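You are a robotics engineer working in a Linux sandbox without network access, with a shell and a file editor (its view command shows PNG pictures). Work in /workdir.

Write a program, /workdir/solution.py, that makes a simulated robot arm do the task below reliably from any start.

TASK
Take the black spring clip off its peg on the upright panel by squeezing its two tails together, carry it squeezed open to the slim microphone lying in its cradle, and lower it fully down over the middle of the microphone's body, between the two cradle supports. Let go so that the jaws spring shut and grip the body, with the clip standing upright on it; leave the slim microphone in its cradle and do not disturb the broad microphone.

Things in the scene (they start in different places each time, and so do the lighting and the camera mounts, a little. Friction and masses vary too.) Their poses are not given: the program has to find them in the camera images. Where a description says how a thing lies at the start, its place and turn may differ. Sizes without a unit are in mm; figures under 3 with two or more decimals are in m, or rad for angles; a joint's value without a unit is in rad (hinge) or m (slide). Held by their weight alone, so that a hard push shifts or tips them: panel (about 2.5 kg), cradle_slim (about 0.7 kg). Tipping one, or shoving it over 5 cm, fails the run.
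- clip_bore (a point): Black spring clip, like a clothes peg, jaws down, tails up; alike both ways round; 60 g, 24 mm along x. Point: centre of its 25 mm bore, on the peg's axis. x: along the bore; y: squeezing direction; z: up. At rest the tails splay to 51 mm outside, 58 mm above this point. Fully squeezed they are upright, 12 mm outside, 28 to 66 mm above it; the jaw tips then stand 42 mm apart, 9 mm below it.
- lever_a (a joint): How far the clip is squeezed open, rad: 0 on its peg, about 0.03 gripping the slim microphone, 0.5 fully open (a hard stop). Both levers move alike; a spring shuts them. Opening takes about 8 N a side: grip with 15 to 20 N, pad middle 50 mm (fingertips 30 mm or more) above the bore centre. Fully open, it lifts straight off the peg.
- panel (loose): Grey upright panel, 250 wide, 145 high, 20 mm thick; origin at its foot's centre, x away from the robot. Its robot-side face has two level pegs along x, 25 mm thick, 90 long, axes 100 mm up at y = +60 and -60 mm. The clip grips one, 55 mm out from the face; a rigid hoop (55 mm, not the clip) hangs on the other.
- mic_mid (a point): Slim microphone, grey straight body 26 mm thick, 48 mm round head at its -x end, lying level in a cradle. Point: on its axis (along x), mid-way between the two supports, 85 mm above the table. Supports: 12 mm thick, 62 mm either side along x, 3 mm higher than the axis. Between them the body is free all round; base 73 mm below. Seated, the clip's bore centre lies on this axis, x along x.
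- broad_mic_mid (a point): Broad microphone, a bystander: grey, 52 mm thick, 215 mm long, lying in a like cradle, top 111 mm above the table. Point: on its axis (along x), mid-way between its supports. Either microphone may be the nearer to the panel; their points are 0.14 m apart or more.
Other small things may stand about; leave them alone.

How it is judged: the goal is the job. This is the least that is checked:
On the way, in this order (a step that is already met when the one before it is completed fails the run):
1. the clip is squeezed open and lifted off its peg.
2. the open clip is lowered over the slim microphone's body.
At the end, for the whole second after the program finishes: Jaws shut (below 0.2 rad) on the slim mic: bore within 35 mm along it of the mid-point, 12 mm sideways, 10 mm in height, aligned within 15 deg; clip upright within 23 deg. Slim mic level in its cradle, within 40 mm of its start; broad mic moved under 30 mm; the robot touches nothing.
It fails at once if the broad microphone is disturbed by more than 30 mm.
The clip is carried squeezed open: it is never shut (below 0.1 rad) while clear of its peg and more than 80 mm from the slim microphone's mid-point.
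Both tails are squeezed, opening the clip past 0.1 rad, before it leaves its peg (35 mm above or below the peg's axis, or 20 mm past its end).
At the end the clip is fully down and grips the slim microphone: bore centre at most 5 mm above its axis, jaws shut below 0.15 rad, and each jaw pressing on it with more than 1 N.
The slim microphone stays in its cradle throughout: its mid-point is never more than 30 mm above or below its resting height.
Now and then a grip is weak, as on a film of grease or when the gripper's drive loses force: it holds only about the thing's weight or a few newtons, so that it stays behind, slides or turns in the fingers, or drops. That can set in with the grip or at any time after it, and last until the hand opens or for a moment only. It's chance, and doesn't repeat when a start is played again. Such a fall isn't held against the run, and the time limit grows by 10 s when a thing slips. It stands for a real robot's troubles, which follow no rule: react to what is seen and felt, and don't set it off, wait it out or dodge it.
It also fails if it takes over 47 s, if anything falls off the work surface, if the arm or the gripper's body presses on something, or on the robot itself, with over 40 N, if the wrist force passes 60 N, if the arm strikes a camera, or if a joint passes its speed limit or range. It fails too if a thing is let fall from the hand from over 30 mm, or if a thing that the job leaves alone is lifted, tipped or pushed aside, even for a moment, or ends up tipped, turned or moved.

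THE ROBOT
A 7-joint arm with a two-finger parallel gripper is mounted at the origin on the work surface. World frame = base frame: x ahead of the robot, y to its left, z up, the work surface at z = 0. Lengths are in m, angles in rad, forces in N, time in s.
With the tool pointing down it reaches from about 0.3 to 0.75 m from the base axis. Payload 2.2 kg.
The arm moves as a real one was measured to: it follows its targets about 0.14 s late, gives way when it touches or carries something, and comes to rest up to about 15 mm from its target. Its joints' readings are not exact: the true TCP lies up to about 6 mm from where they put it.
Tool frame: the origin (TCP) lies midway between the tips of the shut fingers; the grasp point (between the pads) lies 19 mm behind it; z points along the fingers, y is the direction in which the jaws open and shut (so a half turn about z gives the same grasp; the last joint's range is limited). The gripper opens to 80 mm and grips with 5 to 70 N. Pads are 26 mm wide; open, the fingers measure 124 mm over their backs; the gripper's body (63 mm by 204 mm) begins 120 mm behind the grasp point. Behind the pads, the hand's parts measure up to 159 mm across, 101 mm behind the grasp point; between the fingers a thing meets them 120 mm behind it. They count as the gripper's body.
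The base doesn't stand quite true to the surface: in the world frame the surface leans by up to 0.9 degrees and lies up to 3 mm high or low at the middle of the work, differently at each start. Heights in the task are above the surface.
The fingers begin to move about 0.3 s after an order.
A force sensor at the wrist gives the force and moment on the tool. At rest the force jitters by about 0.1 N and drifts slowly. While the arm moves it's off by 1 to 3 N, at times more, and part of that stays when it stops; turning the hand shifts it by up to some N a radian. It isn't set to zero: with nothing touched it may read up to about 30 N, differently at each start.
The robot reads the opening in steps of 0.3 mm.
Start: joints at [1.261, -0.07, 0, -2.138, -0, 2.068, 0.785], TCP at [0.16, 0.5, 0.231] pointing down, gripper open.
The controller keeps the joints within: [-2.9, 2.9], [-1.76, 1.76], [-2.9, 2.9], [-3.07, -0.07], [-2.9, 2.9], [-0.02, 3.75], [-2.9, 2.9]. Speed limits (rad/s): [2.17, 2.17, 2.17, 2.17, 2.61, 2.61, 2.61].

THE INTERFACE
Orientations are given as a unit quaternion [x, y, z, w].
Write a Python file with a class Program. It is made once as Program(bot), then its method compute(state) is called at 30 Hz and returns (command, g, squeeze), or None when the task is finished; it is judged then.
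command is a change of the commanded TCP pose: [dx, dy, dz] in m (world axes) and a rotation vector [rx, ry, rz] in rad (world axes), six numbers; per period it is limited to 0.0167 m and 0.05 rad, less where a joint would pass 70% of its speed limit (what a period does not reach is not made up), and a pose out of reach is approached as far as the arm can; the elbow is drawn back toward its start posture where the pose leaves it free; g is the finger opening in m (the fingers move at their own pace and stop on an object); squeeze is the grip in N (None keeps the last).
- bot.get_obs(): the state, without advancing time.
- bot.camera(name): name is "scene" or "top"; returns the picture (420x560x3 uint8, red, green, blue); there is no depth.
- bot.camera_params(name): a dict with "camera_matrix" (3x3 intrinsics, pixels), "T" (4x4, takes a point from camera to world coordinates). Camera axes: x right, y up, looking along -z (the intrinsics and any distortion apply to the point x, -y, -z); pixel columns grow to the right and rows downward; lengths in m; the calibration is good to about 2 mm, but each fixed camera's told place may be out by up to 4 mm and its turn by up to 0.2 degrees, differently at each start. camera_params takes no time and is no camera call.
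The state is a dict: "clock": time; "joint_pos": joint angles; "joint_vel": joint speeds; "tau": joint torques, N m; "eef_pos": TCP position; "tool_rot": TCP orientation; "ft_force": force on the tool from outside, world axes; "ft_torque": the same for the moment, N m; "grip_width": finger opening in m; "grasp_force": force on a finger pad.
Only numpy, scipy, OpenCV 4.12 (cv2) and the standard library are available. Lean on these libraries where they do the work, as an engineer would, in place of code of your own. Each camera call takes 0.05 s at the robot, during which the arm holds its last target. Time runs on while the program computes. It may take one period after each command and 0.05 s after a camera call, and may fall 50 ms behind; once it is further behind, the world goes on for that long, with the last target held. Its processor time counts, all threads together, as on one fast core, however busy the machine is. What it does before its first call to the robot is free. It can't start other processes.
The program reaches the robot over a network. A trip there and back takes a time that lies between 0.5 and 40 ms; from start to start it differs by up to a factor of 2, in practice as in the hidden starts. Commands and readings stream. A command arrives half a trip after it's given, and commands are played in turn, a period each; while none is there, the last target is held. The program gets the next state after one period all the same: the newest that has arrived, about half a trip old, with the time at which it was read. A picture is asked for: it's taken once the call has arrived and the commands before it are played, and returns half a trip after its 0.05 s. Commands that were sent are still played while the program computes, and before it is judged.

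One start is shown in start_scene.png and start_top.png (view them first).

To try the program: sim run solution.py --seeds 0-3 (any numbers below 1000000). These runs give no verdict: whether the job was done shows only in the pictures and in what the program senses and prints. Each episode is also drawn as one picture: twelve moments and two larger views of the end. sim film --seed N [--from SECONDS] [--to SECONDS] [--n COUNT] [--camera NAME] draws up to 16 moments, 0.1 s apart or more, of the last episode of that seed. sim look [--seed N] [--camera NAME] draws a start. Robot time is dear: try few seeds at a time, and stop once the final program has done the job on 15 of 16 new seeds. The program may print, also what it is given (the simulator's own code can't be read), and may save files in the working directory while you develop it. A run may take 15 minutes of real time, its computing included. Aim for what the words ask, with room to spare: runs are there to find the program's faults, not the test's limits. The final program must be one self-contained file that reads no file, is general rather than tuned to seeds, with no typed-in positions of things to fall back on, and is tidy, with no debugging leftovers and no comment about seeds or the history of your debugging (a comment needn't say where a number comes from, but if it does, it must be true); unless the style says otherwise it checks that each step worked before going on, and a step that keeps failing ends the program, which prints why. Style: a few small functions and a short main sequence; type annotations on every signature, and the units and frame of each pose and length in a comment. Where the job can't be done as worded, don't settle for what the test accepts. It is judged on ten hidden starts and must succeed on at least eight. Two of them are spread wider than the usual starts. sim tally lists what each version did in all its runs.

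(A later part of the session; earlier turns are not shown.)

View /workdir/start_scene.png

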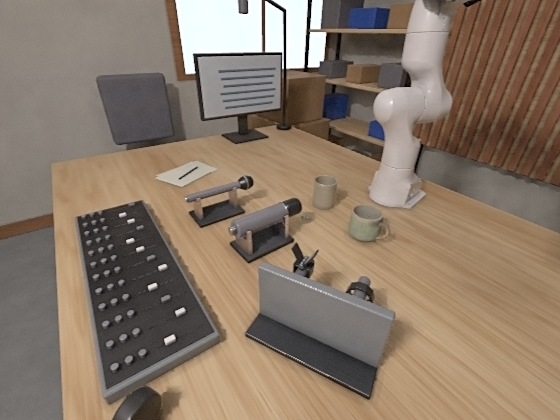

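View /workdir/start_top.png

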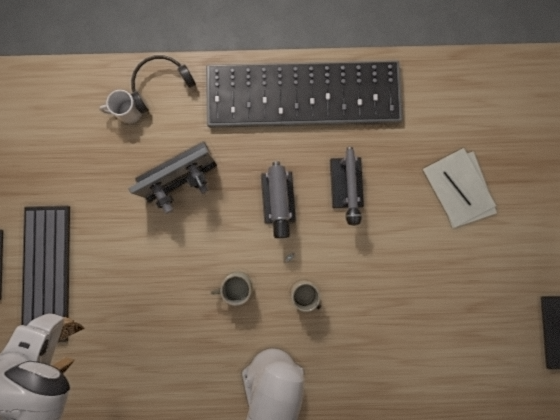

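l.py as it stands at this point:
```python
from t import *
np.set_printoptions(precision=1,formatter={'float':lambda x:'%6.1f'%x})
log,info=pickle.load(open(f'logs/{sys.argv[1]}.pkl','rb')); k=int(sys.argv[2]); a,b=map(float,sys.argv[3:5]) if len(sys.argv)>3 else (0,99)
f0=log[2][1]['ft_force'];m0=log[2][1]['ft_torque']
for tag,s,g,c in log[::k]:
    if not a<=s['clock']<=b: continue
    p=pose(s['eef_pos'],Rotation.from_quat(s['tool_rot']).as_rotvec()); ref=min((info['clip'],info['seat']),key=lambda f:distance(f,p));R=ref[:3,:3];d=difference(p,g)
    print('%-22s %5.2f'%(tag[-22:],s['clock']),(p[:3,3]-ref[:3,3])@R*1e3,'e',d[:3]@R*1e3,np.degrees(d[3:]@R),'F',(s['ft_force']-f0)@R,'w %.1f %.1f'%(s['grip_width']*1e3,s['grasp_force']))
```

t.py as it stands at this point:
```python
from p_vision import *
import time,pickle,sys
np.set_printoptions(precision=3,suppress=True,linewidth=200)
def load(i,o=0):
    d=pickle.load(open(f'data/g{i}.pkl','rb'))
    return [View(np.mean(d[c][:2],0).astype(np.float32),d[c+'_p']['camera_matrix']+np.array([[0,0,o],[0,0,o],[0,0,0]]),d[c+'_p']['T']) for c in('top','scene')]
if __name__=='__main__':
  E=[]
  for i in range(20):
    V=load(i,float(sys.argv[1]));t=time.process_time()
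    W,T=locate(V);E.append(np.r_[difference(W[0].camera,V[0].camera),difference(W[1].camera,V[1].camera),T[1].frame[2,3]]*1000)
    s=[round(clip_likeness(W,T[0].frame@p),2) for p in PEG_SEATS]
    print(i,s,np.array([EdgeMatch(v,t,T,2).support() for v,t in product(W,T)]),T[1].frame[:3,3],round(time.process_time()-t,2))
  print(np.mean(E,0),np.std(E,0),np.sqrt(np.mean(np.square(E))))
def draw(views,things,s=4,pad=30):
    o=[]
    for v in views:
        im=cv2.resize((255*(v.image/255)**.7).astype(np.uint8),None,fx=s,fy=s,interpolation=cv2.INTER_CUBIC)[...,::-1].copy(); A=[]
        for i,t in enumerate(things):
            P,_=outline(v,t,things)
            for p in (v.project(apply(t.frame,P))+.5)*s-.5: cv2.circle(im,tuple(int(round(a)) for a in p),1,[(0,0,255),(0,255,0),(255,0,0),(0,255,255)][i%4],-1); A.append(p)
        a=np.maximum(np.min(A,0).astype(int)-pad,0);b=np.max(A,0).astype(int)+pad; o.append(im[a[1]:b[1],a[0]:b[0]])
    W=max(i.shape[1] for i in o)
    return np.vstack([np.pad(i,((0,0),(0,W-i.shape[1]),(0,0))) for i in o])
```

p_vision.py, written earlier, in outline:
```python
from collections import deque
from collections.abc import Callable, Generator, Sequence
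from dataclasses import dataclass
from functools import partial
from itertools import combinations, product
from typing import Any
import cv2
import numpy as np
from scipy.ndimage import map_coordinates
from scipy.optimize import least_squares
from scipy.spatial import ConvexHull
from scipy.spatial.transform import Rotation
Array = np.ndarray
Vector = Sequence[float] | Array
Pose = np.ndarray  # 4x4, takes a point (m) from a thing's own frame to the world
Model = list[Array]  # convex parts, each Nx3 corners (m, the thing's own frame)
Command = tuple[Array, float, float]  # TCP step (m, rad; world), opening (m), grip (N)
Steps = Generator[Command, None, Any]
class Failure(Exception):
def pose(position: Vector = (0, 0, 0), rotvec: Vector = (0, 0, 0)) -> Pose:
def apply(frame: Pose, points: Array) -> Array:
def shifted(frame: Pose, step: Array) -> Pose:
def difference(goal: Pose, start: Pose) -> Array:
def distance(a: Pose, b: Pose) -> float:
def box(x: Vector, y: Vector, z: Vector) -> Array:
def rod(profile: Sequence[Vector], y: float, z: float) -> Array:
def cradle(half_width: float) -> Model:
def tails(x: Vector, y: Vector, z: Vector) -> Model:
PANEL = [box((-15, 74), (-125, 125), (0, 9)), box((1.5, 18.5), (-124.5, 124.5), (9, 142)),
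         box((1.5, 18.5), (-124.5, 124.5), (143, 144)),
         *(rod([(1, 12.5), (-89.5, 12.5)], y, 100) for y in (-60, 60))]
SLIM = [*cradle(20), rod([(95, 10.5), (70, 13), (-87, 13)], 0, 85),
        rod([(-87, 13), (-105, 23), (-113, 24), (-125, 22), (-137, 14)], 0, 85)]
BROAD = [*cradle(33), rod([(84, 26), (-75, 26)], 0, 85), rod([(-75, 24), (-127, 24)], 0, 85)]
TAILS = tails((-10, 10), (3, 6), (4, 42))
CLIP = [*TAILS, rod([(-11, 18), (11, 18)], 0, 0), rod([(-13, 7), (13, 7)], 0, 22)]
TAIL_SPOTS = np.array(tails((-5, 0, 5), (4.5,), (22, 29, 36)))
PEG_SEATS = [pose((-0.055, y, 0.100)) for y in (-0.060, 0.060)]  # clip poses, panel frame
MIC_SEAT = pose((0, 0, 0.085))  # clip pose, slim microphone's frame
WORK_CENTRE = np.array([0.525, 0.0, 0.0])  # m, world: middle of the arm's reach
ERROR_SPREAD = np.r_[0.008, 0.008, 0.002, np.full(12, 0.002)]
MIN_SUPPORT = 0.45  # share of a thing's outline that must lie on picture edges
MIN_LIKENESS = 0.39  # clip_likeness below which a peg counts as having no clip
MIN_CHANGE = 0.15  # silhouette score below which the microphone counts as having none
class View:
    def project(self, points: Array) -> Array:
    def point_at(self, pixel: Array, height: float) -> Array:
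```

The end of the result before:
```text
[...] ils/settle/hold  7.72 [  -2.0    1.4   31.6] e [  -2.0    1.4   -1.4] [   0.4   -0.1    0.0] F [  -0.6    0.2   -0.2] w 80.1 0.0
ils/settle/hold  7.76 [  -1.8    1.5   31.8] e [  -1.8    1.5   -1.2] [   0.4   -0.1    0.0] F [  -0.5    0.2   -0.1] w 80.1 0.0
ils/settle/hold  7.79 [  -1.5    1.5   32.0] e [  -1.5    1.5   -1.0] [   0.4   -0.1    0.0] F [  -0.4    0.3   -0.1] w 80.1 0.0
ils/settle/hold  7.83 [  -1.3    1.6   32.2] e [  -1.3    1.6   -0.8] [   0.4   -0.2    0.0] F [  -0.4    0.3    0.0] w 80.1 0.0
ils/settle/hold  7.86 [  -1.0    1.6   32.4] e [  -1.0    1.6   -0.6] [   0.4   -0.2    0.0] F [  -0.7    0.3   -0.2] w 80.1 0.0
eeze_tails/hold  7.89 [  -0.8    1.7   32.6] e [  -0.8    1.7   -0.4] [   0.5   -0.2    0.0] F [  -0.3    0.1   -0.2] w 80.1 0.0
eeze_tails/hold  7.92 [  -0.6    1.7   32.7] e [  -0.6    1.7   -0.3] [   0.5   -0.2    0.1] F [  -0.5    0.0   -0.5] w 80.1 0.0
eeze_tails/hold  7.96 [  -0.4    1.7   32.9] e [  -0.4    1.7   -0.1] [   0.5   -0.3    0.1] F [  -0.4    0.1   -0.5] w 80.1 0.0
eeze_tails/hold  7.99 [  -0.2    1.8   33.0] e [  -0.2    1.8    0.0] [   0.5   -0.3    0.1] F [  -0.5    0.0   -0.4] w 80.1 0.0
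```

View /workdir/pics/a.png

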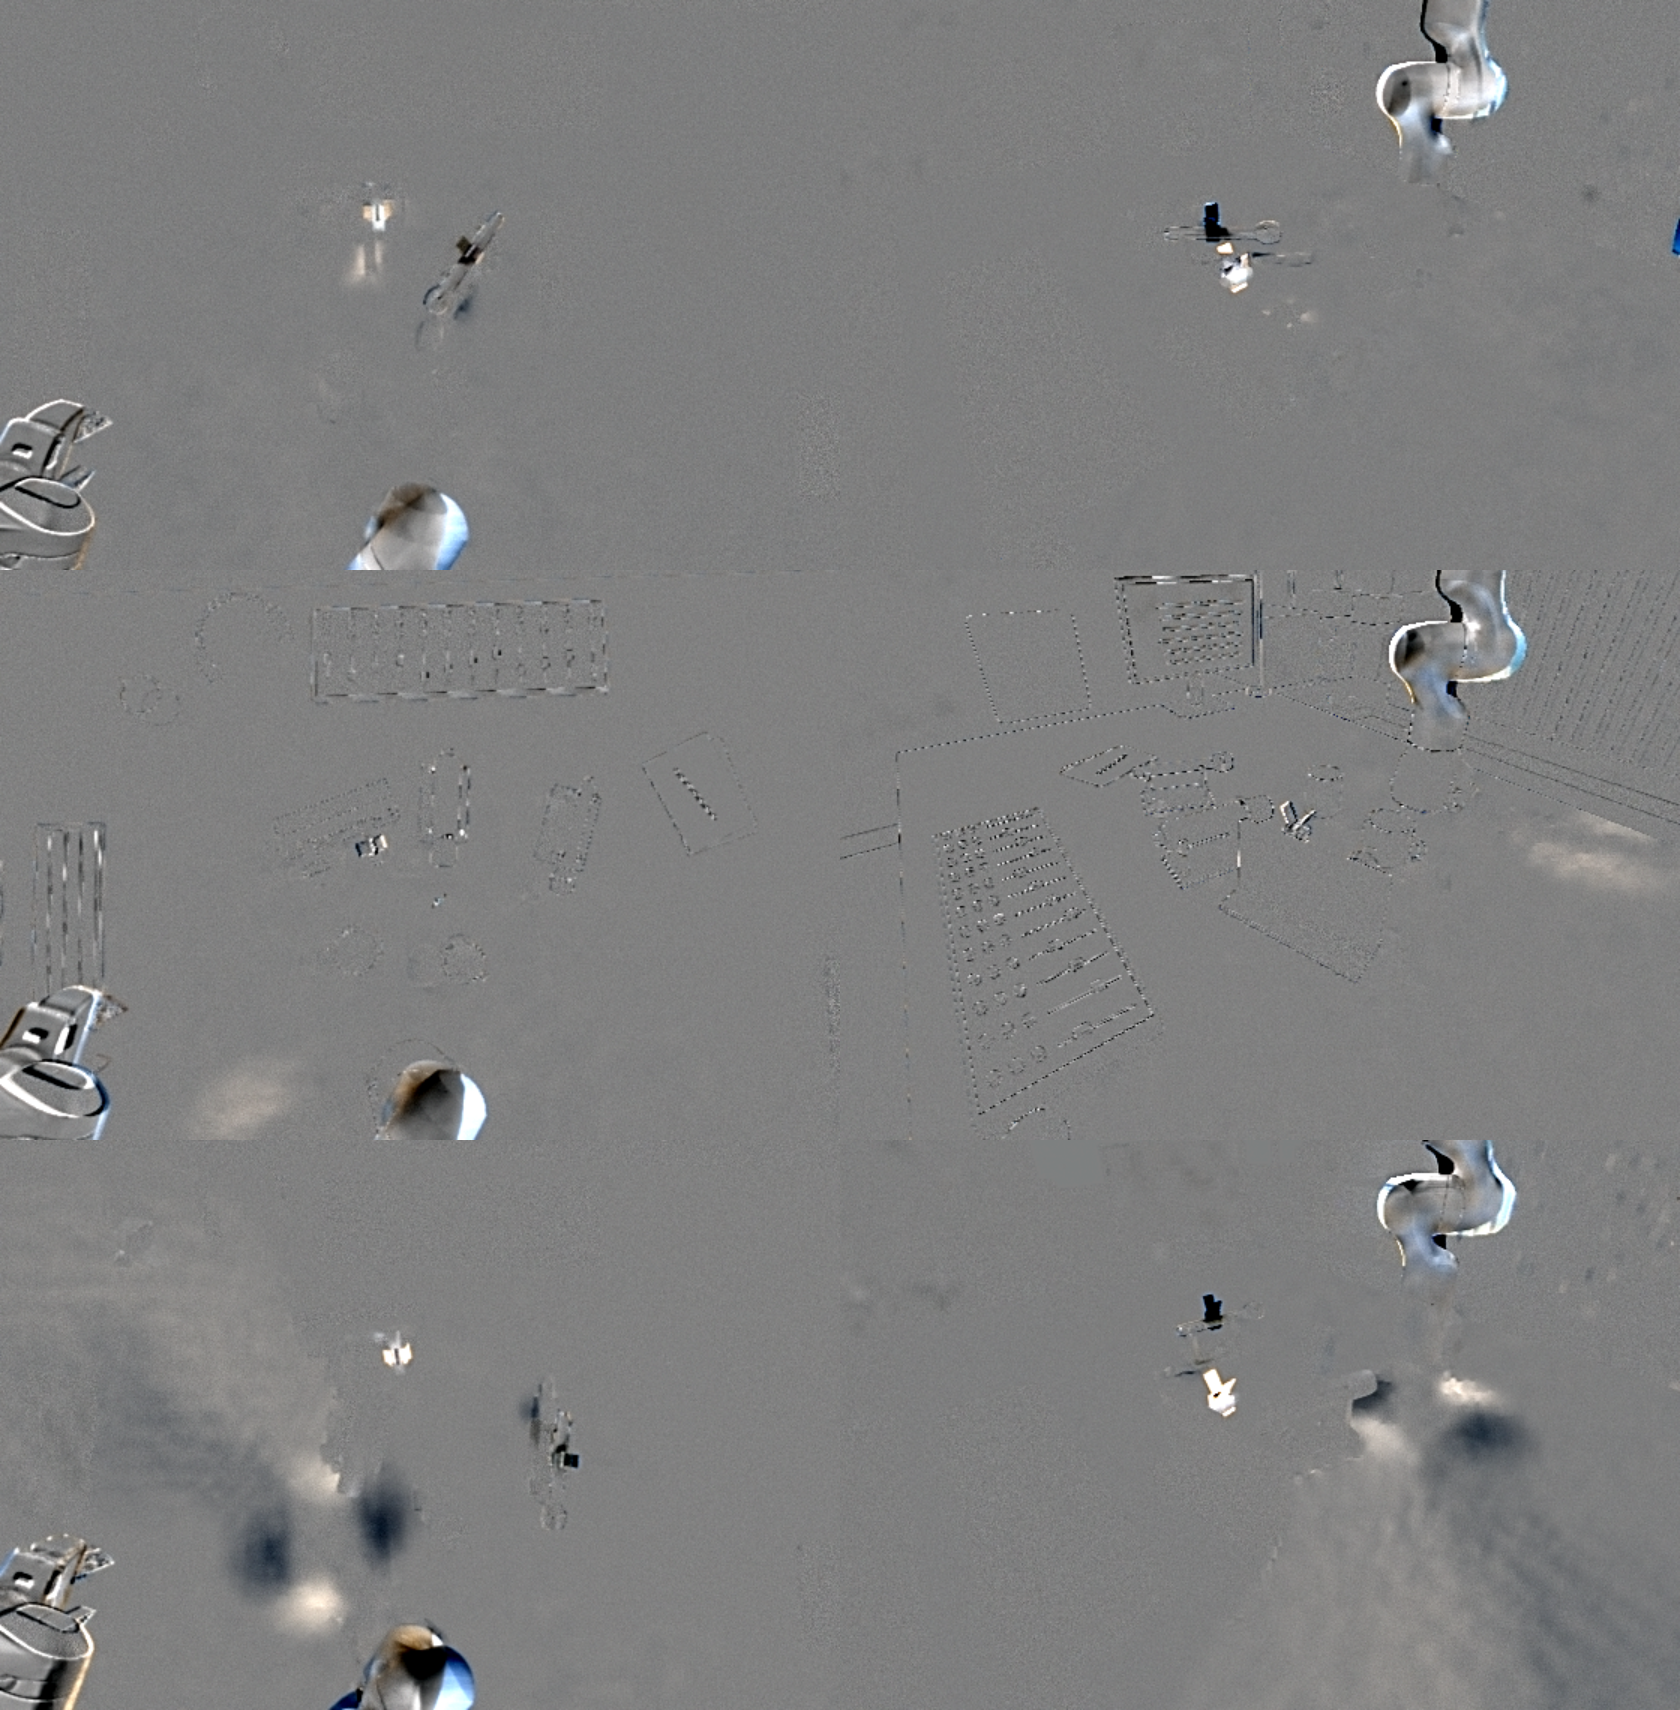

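```bash
cd /workdir; cat > idle.py <<'E'
class Program:
    def __init__(s,bot): pass
    def compute(s,st): return None if st['clock']>15 else ([0]*6,.08,None)
E
sim run idle.py --seeds 30; sim tally | tail -3
```

```text
seed 30: ran (16.33 s)
  peaks (forces smoothed over 0.04 s; joint_speed as a share of its limit): {'wrist_N': 0.04, 'joint_speed': 0.0}
seed 30 drawn, picture: /workdir/pics/film_70_30.png
1 run
version 14, probe.py: 2 runs, on seeds 14,38; peak wrist force 7 N, highest fall 0 mm, largest shift of a thing to be left alone 2 mm
version 15, solution.py as it stands: 16 runs, on seeds 100-115; peak wrist force 7 N, highest fall 0 mm, largest shift of a thing to be left alone 5 mm
version 16, idle.py: 1 runs, on seeds 30; peak wrist force 0 N, highest fall 0 mm, largest shift of a thing to be left alone 0 mm
```

```bash
cd /workdir; python3 l.py 18 2 7 9.5 | cut -c8-; sim film --seed 29 --from 7.5 --to 9.0 --n 16 --camera scene
```

```text
ttle/hold        7.06 [  -0.1   -0.0   28.6] e [  -0.1   -0.0   -2.4] [  -0.0    0.1   -0.0] F [  -0.3   -0.4    0.3] w 80.1 0.0
ttle/hold        7.12 [  -0.1   -0.0   28.6] e [  -0.1   -0.0   -2.4] [  -0.0    0.1   -0.0] F [  -0.2   -0.4    0.2] w 80.1 0.0
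ttle/hold        7.19 [  -0.0   -0.0   28.7] e [  -0.0   -0.0   -2.3] [  -0.0    0.1   -0.0] F [  -0.3   -0.5    0.2] w 80.1 0.0
ttle/hold        7.26 [   0.1   -0.0   28.8] e [   0.1   -0.0   -2.2] [  -0.0    0.1   -0.0] F [  -0.2   -0.3    0.3] w 80.1 0.0
eeze_tails/hold  7.33 [   0.2   -0.0   28.9] e [   0.2   -0.0   -2.1] [  -0.0    0.1   -0.0] F [  -0.2   -0.4    0.3] w 80.1 0.0
eeze_tails/hold  7.39 [   0.4   -0.0   29.0] e [   0.4   -0.0   -2.0] [  -0.0    0.1   -0.0] F [   0.1   -0.4    0.2] w 80.1 0.0
eeze_tails/hold  7.46 [   0.5   -0.0   29.2] e [   0.5   -0.0   -1.8] [  -0.0    0.0   -0.0] F [  -0.3   -0.5   -0.0] w 80.1 0.0
eeze_tails/hold  7.53 [   0.6   -0.0   29.2] e [   0.6   -0.0   -1.8] [  -0.0    0.0   -0.0] F [  -0.3   -0.6    0.3] w 80.1 0.0
eeze_tails/move  7.59 [   0.6   -0.0   29.2] e [   0.6   -0.0   -1.8] [  -0.0    0.0   -0.0] F [  -0.2   -0.5    0.2] w 80.1 0.0
eeze_tails/move  7.66 [   0.6   -0.0   29.3] e [   0.6   -0.0   -2.5] [   0.0    0.0   -0.0] F [  -0.3   -0.6    0.3] w 77.2 0.0
eeze_tails/move  7.72 [   0.7   -0.0   29.3] e [   0.7   -0.0   -3.6] [   0.0    0.0   -0.0] F [  -0.4   -0.6    0.1] w 71.6 0.0
eeze_tails/move  7.79 [   0.8   -0.0   29.4] e [   0.8   -0.0   -4.7] [  -0.0   -0.0   -0.0] F [  -0.3   -0.5    0.0] w 65.0 0.0
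eeze_tails/move  7.86 [   1.1   -0.0   29.9] e [   1.1   -0.0   -5.4] [  -0.0   -0.1   -0.0] F [  -0.4   -0.6   -0.2] w 58.5 0.0
eeze_tails/move  7.92 [   1.6   -0.2   30.6] e [   1.6   -0.2   -5.3] [  -0.0   -0.1   -0.0] F [  -0.6   -1.3   -0.2] w 52.0 0.6
eeze_tails/hold  7.99 [   2.1   -0.7   31.7] e [   2.1   -0.7   -4.3] [  -0.0   -0.3   -0.0] F [  -1.7   -0.5    3.9] w 45.2 5.5
eeze_tails/hold  8.06 [   3.3   -0.6   34.1] e [   3.3   -0.6   -1.9] [   0.0   -0.5   -0.0] F [   0.5   -0.4    0.4] w 38.6 4.0
eeze_tails/hold  8.12 [   3.7   -0.4   35.5] e [   3.7   -0.4   -0.5] [   0.0   -0.7   -0.0] F [  -0.9   -0.3    3.2] w 32.1 5.1
eeze_tails/hold  8.19 [   3.8    0.1   36.9] e [   3.8    0.1    0.9] [   0.0   -0.8    0.0] F [  -0.7   -0.1    2.9] w 25.3 5.1
eeze_tails/hold  8.26 [   3.6    0.4   38.0] e [   3.6    0.4    2.0] [   0.0   -0.8    0.0] F [  -0.9   -0.3    3.5] w 18.7 5.7
eeze_tails/hold  8.32 [   3.4    0.4   38.9] e [   3.4    0.4    2.9] [   0.0   -0.8    0.0] F [  -0.2   -1.1    2.9] w 11.9 8.2
eeze_tails/hold  8.39 [   3.3    0.3   39.0] e [   3.3    0.3    3.0] [   0.0   -0.8    0.0] F [   0.4   -0.2    1.3] w 10.2 19.9
eeze_tails/hold  8.46 [   3.2    0.3   39.0] e [   3.2    0.3    3.0] [   0.0   -0.8    0.0] F [   0.5   -0.5    1.6] w 10.2 19.9
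empt/carry/move  8.53 [   3.2    0.3   39.0] e [   3.2    0.3    2.7] [   0.0   -0.7    0.0] F [   0.6   -0.3    1.7] w 10.2 19.9
empt/carry/move  8.59 [   3.0    0.3   39.0] e [   3.0    0.3    0.3] [   0.0   -0.7    0.0] F [   0.6   -0.1    1.8] w 10.2 19.9
empt/carry/move  8.66 [   2.7    0.3   39.0] e [   2.7    0.3   -4.2] [   0.0   -0.6    0.0] F [   0.6   -0.2    1.3] w 10.2 19.9
empt/carry/move  8.72 [   1.8    0.2   39.1] e [   1.8    0.2  -10.7] [   0.0   -0.4    0.0] F [   0.4   -0.6    0.0] w 10.2 19.9
empt/carry/move  8.79 [   0.1    0.1   39.5] e [   0.1    0.1  -18.5] [   0.0   -0.0    0.0] F [   0.1   -0.7   -1.3] w 10.2 19.9
empt/carry/move  8.86 [  -1.3    0.0   41.5] e [  -1.3    0.0  -25.8] [   0.0    0.4    0.0] F [  -0.4   -0.8   -1.5] w 10.2 19.9
empt/carry/move  8.93 [  -1.8   -0.1   46.0] e [  -1.8   -0.1  -31.1] [  -0.0    0.6   -0.0] F [   0.0   -0.6   -2.1] w 10.2 19.9
empt/carry/move  8.99 [  -1.6   -0.2   53.2] e [  -1.6   -0.2  -33.7] [   0.0    0.8   -0.0] F [   0.5   -1.1   -1.5] w 10.2 19.9
empt/carry/move  9.06 [  -1.0   -0.3   62.8] e [  -1.0   -0.3  -33.4] [   0.0    0.8   -0.0] F [  -0.3   -0.1   -1.5] w 10.2 19.9
empt/carry/move  9.12 [  -0.3   -0.3   74.0] e [  -0.3   -0.3  -30.4] [   0.0    0.7   -0.0] F [   0.0   -0.0   -1.0] w 10.2 19.9
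empt/carry/move  9.19 [   0.3   -0.3   85.7] e [   0.3   -0.3  -25.3] [   0.0    0.5    0.0] F [   0.3    0.0   -0.7] w 10.2 19.9
empt/carry/move  9.26 [   0.6   -0.3   96.9] e [   0.6   -0.3  -18.7] [   0.0    0.3    0.0] F [   0.0   -0.9   -0.0] w 10.2 19.9
empt/carry/move  9.32 [   0.6   -0.3  106.8] e [   0.6   -0.3  -11.2] [   0.0    0.1    0.0] F [   0.3   -0.3   -0.2] w 10.2 19.9
empt/carry/move  9.39 [   0.5   -0.2  114.5] e [   0.5    0.1   -3.7] [   0.0   -0.0    0.0] F [  -0.5   -0.2   -0.0] w 10.2 19.9
empt/carry/move  9.46 [   0.3   -0.2  119.7] e [   0.1    2.4    1.4] [   0.0   -0.2    0.2] F [  -0.4   -0.6    0.9] w 10.2 19.9
picture: /workdir/pics/part_0_29.png
```

View /workdir/pics/part_0_29.png

```bash
cd /workdir; cat > d.py <<'E'
import cv2,numpy as np,sys
im=cv2.imread(sys.argv[1]).astype(float);h,w=im.shape[0]//4,im.shape[1]//4;print(im.shape)
cv2.imwrite('pics/a.png',np.clip(128+4*(im[:4*h,:4*w]-np.tile(im[:h,:w],(4,4,1))),0,255).astype(np.uint8))
E
python3 d.py pics/part_0_29.png
```

View /workdir/pics/a.png

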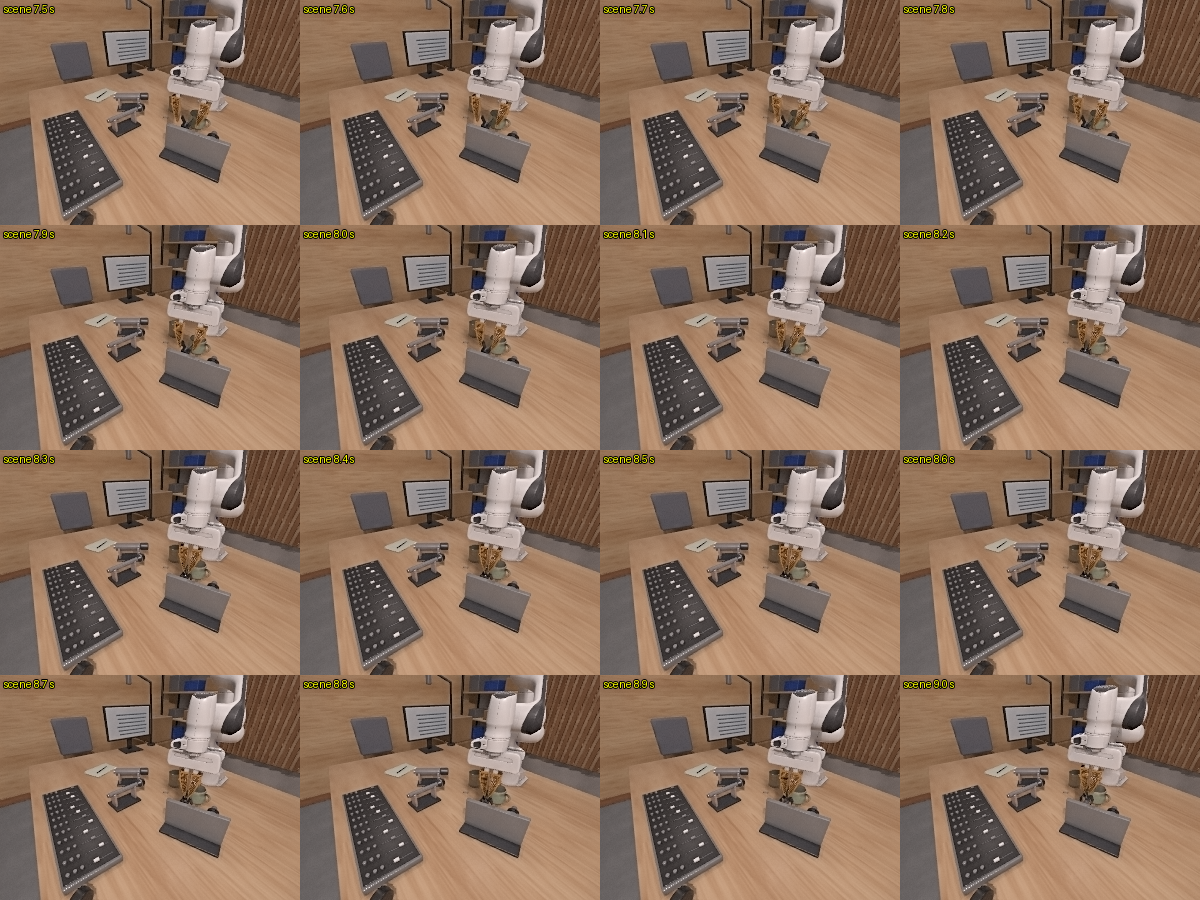

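```text
(900, 1200, 3)
```

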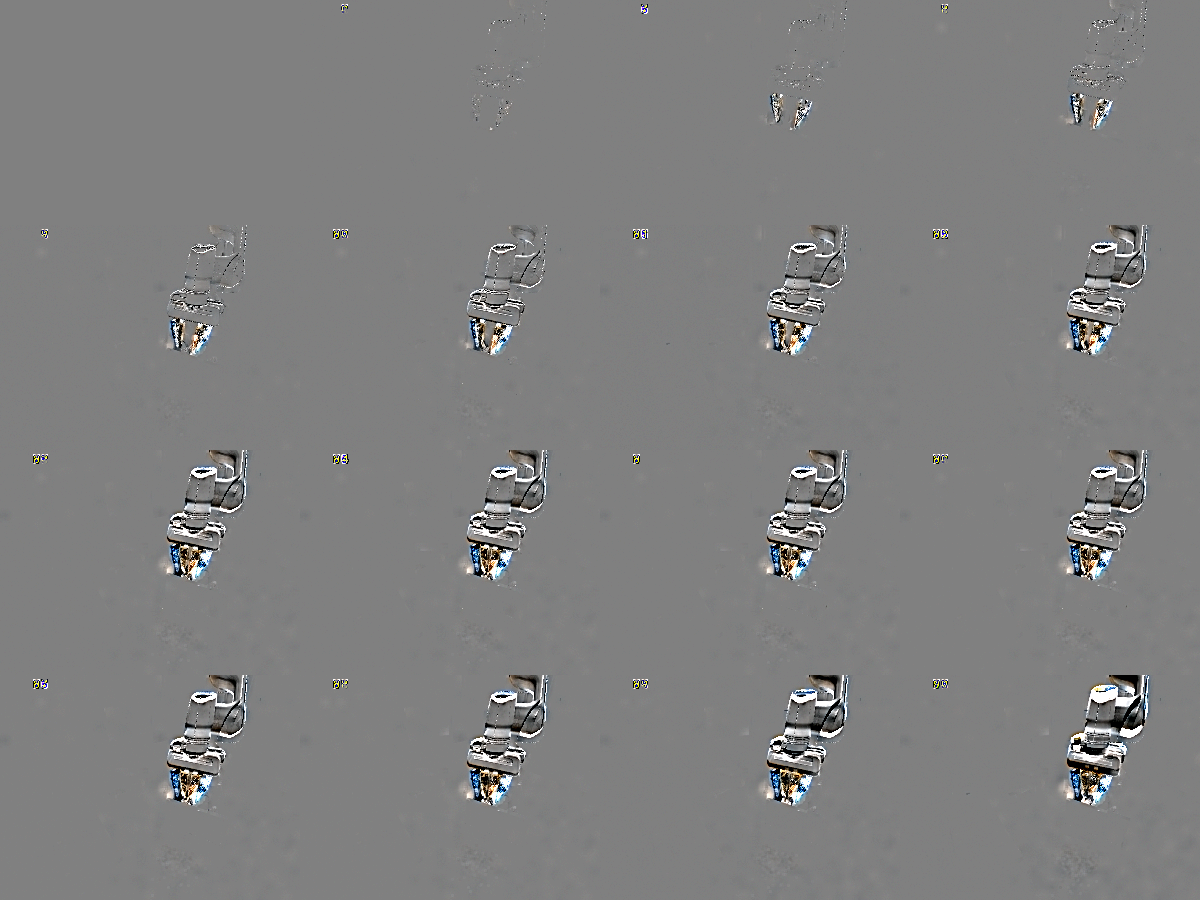

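```bash
cd /workdir; for c in scene top; do f=$(sim film --seed 29 --from 0 --to 31 --n 16 --camera $c | awk '{print $2}'); python3 d.py $f; cp pics/a.png pics/$c.png; done; python3 -c "
import cv2,numpy as np;cv2.imwrite('pics/a.png',np.vstack([cv2.imread('pics/scene.png'),cv2.imread('pics/top.png')]))"
python3 - <<'E'
import pickle,numpy as np
for n,t in ((17,4),(18,4),(19,4),(24,2),(25,4),(26,5),(31,2),(32,2)):
    log,info=pickle.load(open(f'/workdir/logs/{n}.pkl','rb'));G=np.array([s['grasp_force'] for _,s,_,_ in log]);P=np.array([s['eef_pos'] for _,s,_,_ in log]);w=np.array([s['grip_width'] for _,s,_,_ in log])
    a=np.argmax(G>.2);b=np.argmax(G>15);print(n,'tally',t,'hand drift in squeeze',((P[b]-P[a])*1e3).round(1),'width at first touch',w[a]*1e3)
E
```

View /workdir/pics/a.png

```text
(900, 1200, 3)
(900, 1200, 3)
17 tally 4 hand drift in squeeze [0.5 0.2 7.3] width at first touch 65.03600000000002
18 tally 4 hand drift in squeeze [1.7 1.3 8.8] width at first touch 55.096000000000004
19 tally 4 hand drift in squeeze [4.7 1.2 8.2] width at first touch 54.244
24 tally 2 hand drift in squeeze [2.7 0.3 8.4] width at first touch 51.972
25 tally 4 hand drift in squeeze [5.2 1.  8.8] width at first touch 54.244
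26 tally 5 hand drift in squeeze [ 5.3 -0.   8.2] width at first touch 58.504
31 tally 2 hand drift in squeeze [3.7 1.7 8.4] width at first touch 55.096000000000004
32 tally 2 hand drift in squeeze [2.7 4.3 7.2] width at first touch 64.18400000000001
```

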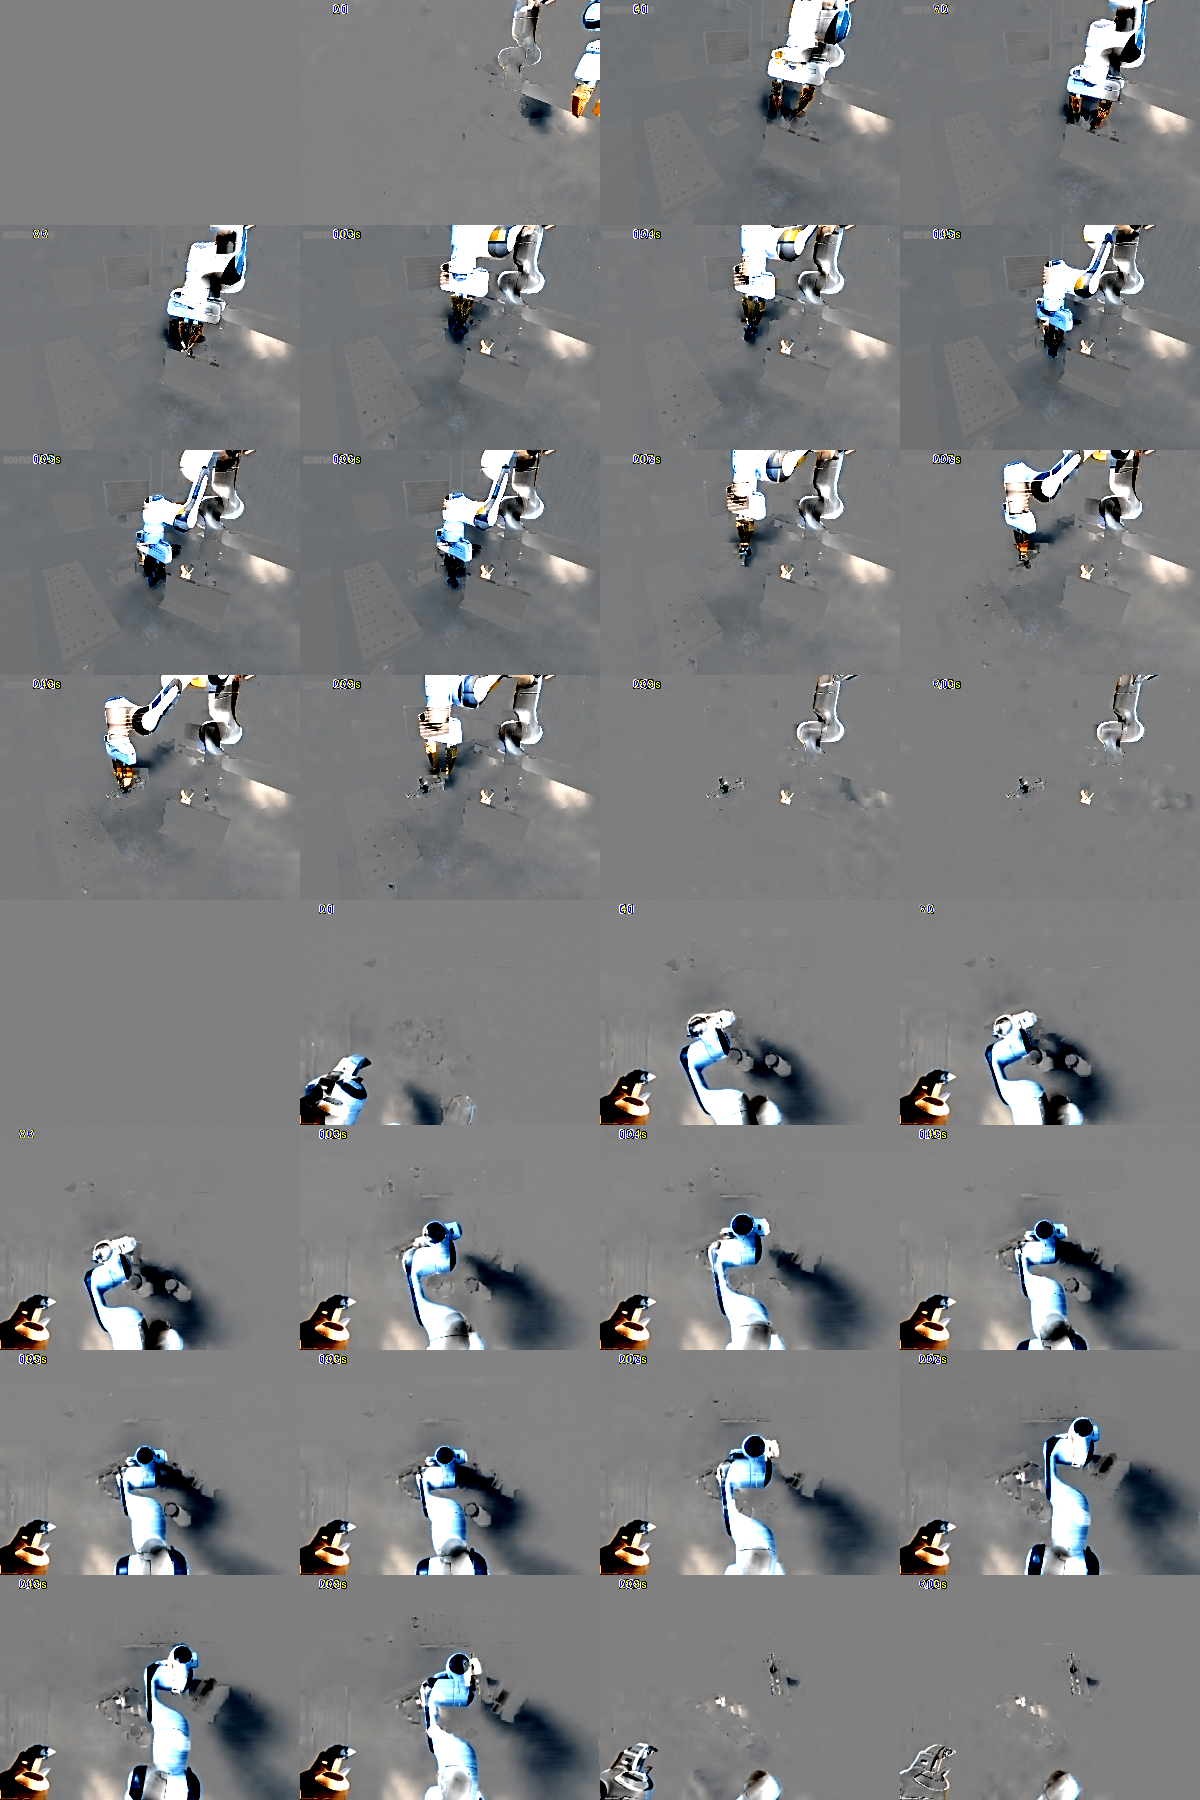

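```bash
cd /workdir; (cat solution.py; cat <<'E'
def job(bot,arm):
    clip=Scene(bot).clip_on_peg(); yield from take(arm,clip); yield from let_go(arm)
E
) > pick_only.py; sim run pick_only.py --seeds 30; sim tally | tail -1; f=$(sim film --seed 30 --from 0 --to 11 --n 16 --camera scene | awk '{print $2}'); python3 d.py $f
```

View /workdir/pics/a.png

```text
seed 30: ran (11.47 s, 1.32 s of it while the program computed)
  peaks (forces smoothed over 0.04 s; joint_speed as a share of its limit): {'wrist_N': 7.23, 'joint_speed': 0.21}
seed 30 drawn, picture: /workdir/pics/film_71_30.png
1 run
version 17, pick_only.py: 1 runs, on seeds 30; peak wrist force 7 N, highest fall 0 mm, largest shift of a thing to be left alone 0 mm
(900, 1200, 3)
```

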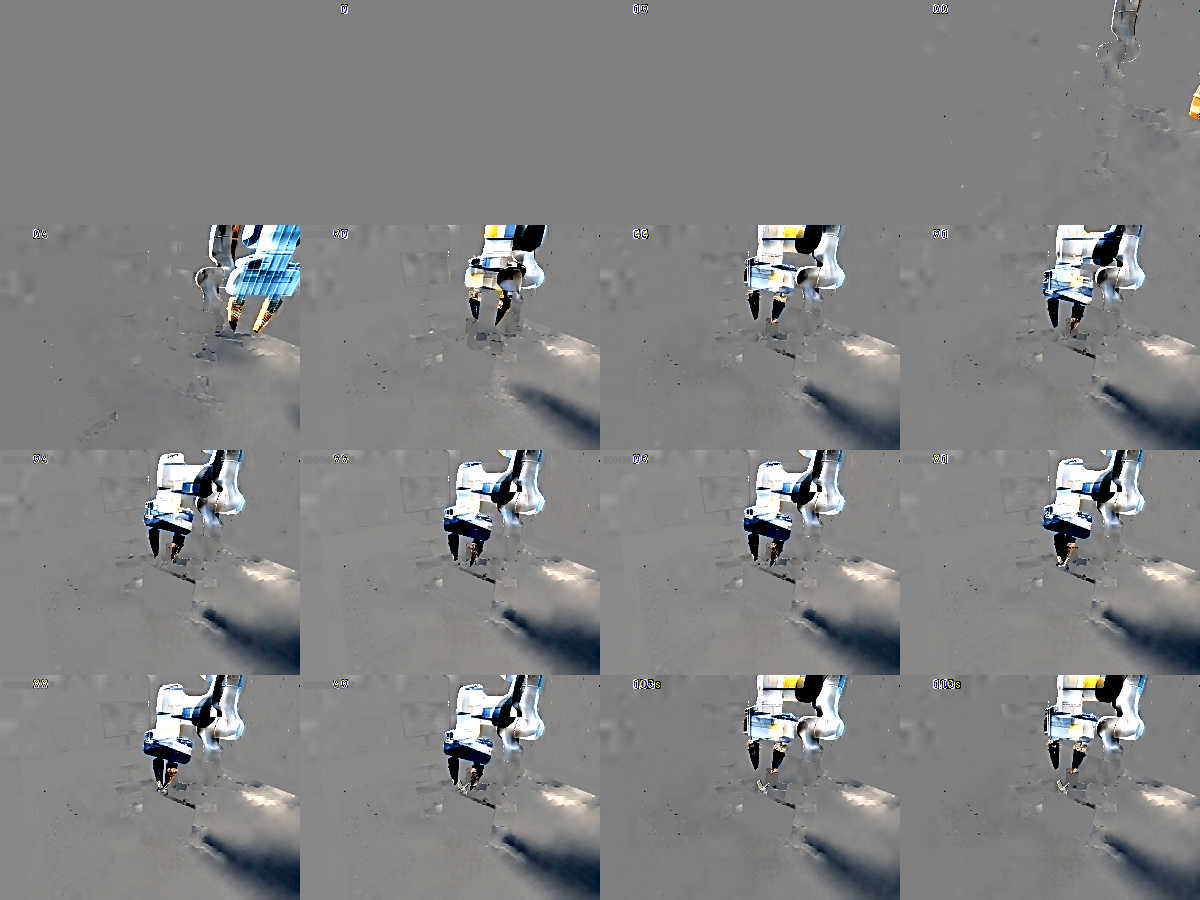

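```bash
cd /workdir; cat > t6.py <<'E'
from t import *
import p_vision as pv
im=cv2.imread('pics/film_40_30.png').astype(float)[:675]; d=np.clip(128+4*(im-np.tile(im[:225,:300],(3,4,1))),0,255).astype(np.uint8)
top=np.hstack([cv2.resize(d[y+70:y+190,x+110:x+230],None,fx=2.5,fy=2.5) for y,x in((225,900),(450,0),(450,300),(450,600),(450,900))])
log,info=pickle.load(open('logs/19.pkl','rb')); o=[]
for k,v in enumerate([View(*info['V'][0])]+[load(i)[0] for i in range(14)]):
    m=cv2.medianBlur((not_wood(v.image)<.3).astype(np.uint8),3); x=v.image[...,::-1].astype(np.uint8).copy(); x[m==0,0]=255
    if k==0: cv2.circle(x,tuple(int(a) for a in v.project(log[-1][1]['eef_pos']*[1,1,0])),22,(0,0,255))
    o.append(x[130:330,130:430])
cv2.imwrite('pics/a.png',np.vstack([top]+[np.hstack(o[i:i+5]) for i in(0,5,10)]))
E
python3 t6.py; python3 l.py 19 5 8 16 | cut -c18-
```

View /workdir/pics/a.png

```text
/move  8.00 [   4.2   -0.5   37.6] e [   4.2   -0.5  -12.0] [  -0.1   -0.7    0.0] F [   0.7    0.6    2.3] w 10.2 19.9
/move  8.17 [  -1.5    0.4   39.8] e [  -1.5    0.4  -31.8] [   0.0    0.6    0.0] F [  -0.3   -0.3   -1.4] w 13.6 5.6
       8.33 [  -1.5    0.3   52.0] e [  -1.5    0.3  -10.2] [   0.1    0.7   -0.0] F [   0.1    0.2    0.3] w 29.3 3.7
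       8.50 [  -0.7   -0.2   56.2] e [  -0.7   -0.2   -6.0] [   0.0    0.3   -0.1] F [   0.1    0.3    2.3] w 46.0 1.3
       8.67 [  -1.0    0.1   56.8] e [  -1.0    0.1   -5.4] [   0.0    0.3   -0.1] F [  -0.1    0.4   -0.3] w 62.5 0.0
       8.83 [  -1.1    0.3   56.8] e [  -1.1    0.3   -5.4] [   0.0    0.4   -0.0] F [  -0.0    0.3   -0.3] w 69.9 0.0
       9.00 [  -1.1    0.3   56.8] e [  -1.1    0.3   -5.3] [   0.0    0.4   -0.0] F [  -0.0    0.3   -0.3] w 69.9 0.0
/move  9.17 [  -1.2    0.3   56.8] e [  -1.2    0.3  -15.2] [   0.0    0.4   -0.0] F [  -0.1    0.2   -0.3] w 69.9 0.0
/move  9.33 [  -2.2    0.3   62.4] e [  -2.2    0.3  -31.9] [   0.1    0.7   -0.0] F [  -0.0    0.2   -1.6] w 69.9 0.0
/move  9.50 [  -0.9   -0.0   84.2] e [  -0.9   -0.0  -29.2] [   0.1    0.8   -0.0] F [  -0.5   -0.2   -0.3] w 69.9 0.0
/move  9.67 [   0.6   -0.3  109.5] e [   1.8   -0.2   -7.6] [   0.1    0.2    0.3] F [  -0.1   -0.2    1.4] w 69.9 0.0
/move  9.83 [  -0.7   -0.1  119.9] e [  12.7    0.5    2.8] [   0.1   -0.2    4.4] F [   0.2    0.4    0.3] w 66.7 0.0
/move 10.00 [  -7.9   -2.3  120.1] e [  28.4   -0.5    2.9] [   0.3    0.1    8.8] F [  -0.1    0.6    0.3] w 51.1 0.0
/move 10.17 [ -27.1   -4.2  117.4] e [  36.3   -1.1    0.0] [   0.5    0.6   10.8] F [   0.5   -0.3    0.5] w 34.4 0.0
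/move 10.33 [ -55.3   -4.7  117.9] e [  32.4   -0.5    0.4] [   0.5    0.7   10.0] F [  -0.0    0.6    0.1] w 17.6 0.0
/move 10.50 [ -83.5   -4.8  120.4] e [  18.9    0.2    2.9] [   0.4    0.4    6.8] F [  -0.8   -0.4    0.6] w 2.3 0.0
/move 10.67 [-103.0   -4.6  121.6] e [   2.0    0.5    4.5] [   0.1   -0.1    2.3] F [  -1.4    0.2    0.0] w 0.6 0.0
/move 10.83 [-110.8   -3.9  120.6] e [  -5.8    1.2    8.8] [  -0.1   -0.4    0.4] F [  -0.5    0.1    0.4] w 0.6 0.0
/move 11.00 [-112.9   -3.2  116.9] e [  -7.9    1.8   15.7] [  -0.1   -0.3   -0.1] F [   0.3   -0.1   -0.1] w 0.6 0.0
/move 11.17 [-112.5   -3.3  109.7] e [  -7.6    1.8   23.5] [  -0.2   -0.7   -0.3] F [  -0.3    0.1    0.5] w 0.6 0.0
/move 11.33 [-111.3   -3.5   96.3] e [  -6.3    1.6   28.3] [  -0.2   -0.9   -0.3] F [   0.0   -0.0    0.5] w 0.6 0.0
/move 11.50 [-109.3   -3.8   78.2] e [  -4.3    1.3   29.9] [  -0.2   -0.7   -0.2] F [   0.3    0.5    0.3] w 0.6 0.0
/move 11.67 [-107.3   -4.0   58.2] e [  -2.4    1.1   29.4] [  -0.1   -0.5   -0.2] F [   0.2    0.1    0.1] w 0.6 0.0
/move 11.83 [-105.9   -4.0   38.3] e [  -0.9    1.0   27.3] [   0.0   -0.2   -0.2] F [  -0.7    0.6   -0.1] w 0.6 0.0
/move 12.00 [-105.2   -3.9   20.4] e [  -0.2    1.1   23.6] [   0.1   -0.0   -0.2] F [  -0.0    0.3   -0.1] w 0.6 0.0
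/move 12.17 [-104.8   -3.7    5.8] e [   0.2    1.3   18.6] [   0.2    0.1   -0.1] F [   0.1    0.0   -0.1] w 0.6 0.0
/move 12.33 [-104.6   -3.6   -4.2] e [   0.4    1.4   12.6] [   0.2    0.2   -0.1] F [  -0.2   -0.0   -0.2] w 0.6 0.0
/hold 12.50 [-104.4   -3.6   -9.0] e [   0.6    1.5    8.0] [   0.3    0.3   -0.1] F [  -0.3    0.2   -0.3] w 0.6 0.0
_down 12.67 [-104.0   -3.7   -9.5] e [   1.0    1.4    8.5] [   0.2    0.2   -0.1] F [  -0.0    0.5    0.0] w 0.6 0.0
_down 12.83 [-103.5   -3.8   -9.9] e [   1.5    1.3   13.1] [   0.2    0.0   -0.1] F [  -0.3    0.6    0.5] w 0.6 0.0
_down 13.00 [-103.9   -3.6  -13.2] e [   1.1    1.4   14.8] [   0.1   -0.2   -0.1] F [   0.1   -0.0    0.2] w 0.6 0.0
_down 13.17 [-104.6   -3.6  -18.3] e [   0.4    1.5   14.7] [   0.2   -0.2   -0.2] F [  -0.0    0.3    0.1] w 0.6 0.0
_down 13.33 [-104.7   -3.7  -23.5] e [   0.3    1.4   14.5] [   0.2   -0.1   -0.2] F [   0.2    0.3   -0.3] w 0.6 0.0
_down 13.50 [-104.5   -3.9  -28.6] e [   0.5    1.2   14.4] [   0.2   -0.1   -0.2] F [   0.2    0.2   -0.2] w 0.6 0.0
_down 13.67 [-104.4   -4.0  -33.6] e [   0.6    1.0   14.4] [   0.2   -0.1   -0.3] F [   0.3    0.1   -0.1] w 0.6 0.0
_down 13.83 [-104.3   -4.1  -38.6] e [   0.7    1.0   14.4] [   0.2   -0.1   -0.3] F [   0.5    0.0    0.1] w 0.6 0.0
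_down 14.00 [-104.3   -4.1  -43.6] e [   0.7    0.9   14.4] [   0.2   -0.1   -0.3] F [  -0.1    0.3    0.1] w 0.6 0.0
_down 14.17 [-104.4   -4.5  -48.6] e [   0.6    0.6   14.4] [   0.2   -0.0   -0.2] F [   0.1   -0.1    0.4] w 0.6 0.0
```

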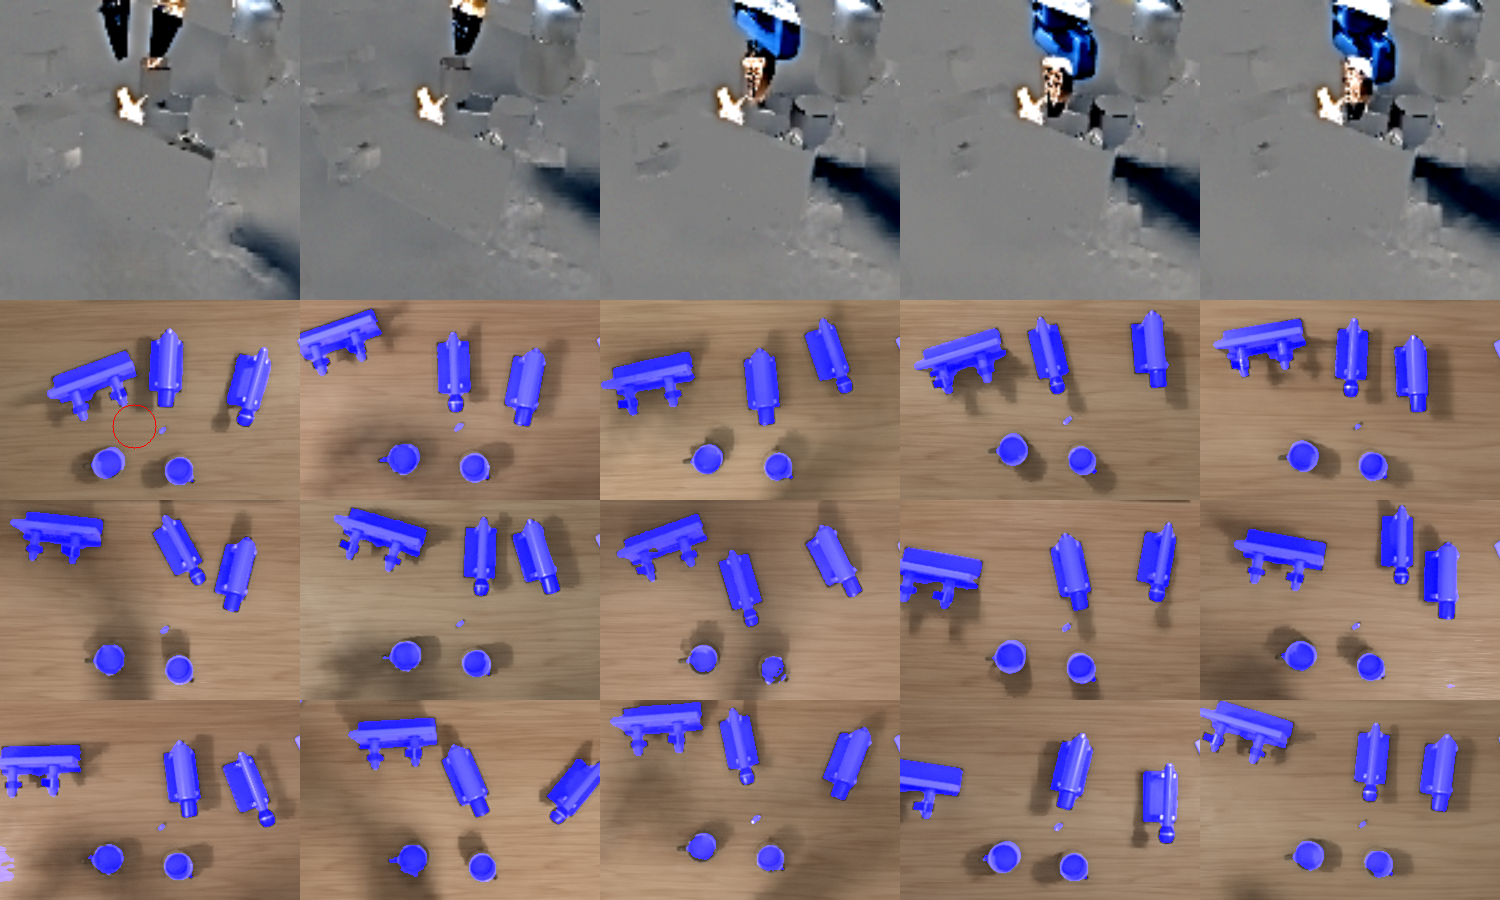

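```bash
cd /workdir; mkdir -p dev; for f in *.py R.pkl o1 o2 data logs; do [ "$f" != solution.py ] && mv "$f" dev/; done; rm -rf __pycache__; ls; sim tally | grep solution.py
```

```text
dev
pics
solution.py
start_scene.png
start_top.png
version 15, solution.py as it stands: 16 runs, on seeds 100-115; peak wrist force 7 N, highest fall 0 mm, largest shift of a thing to be left alone 5 mm
```

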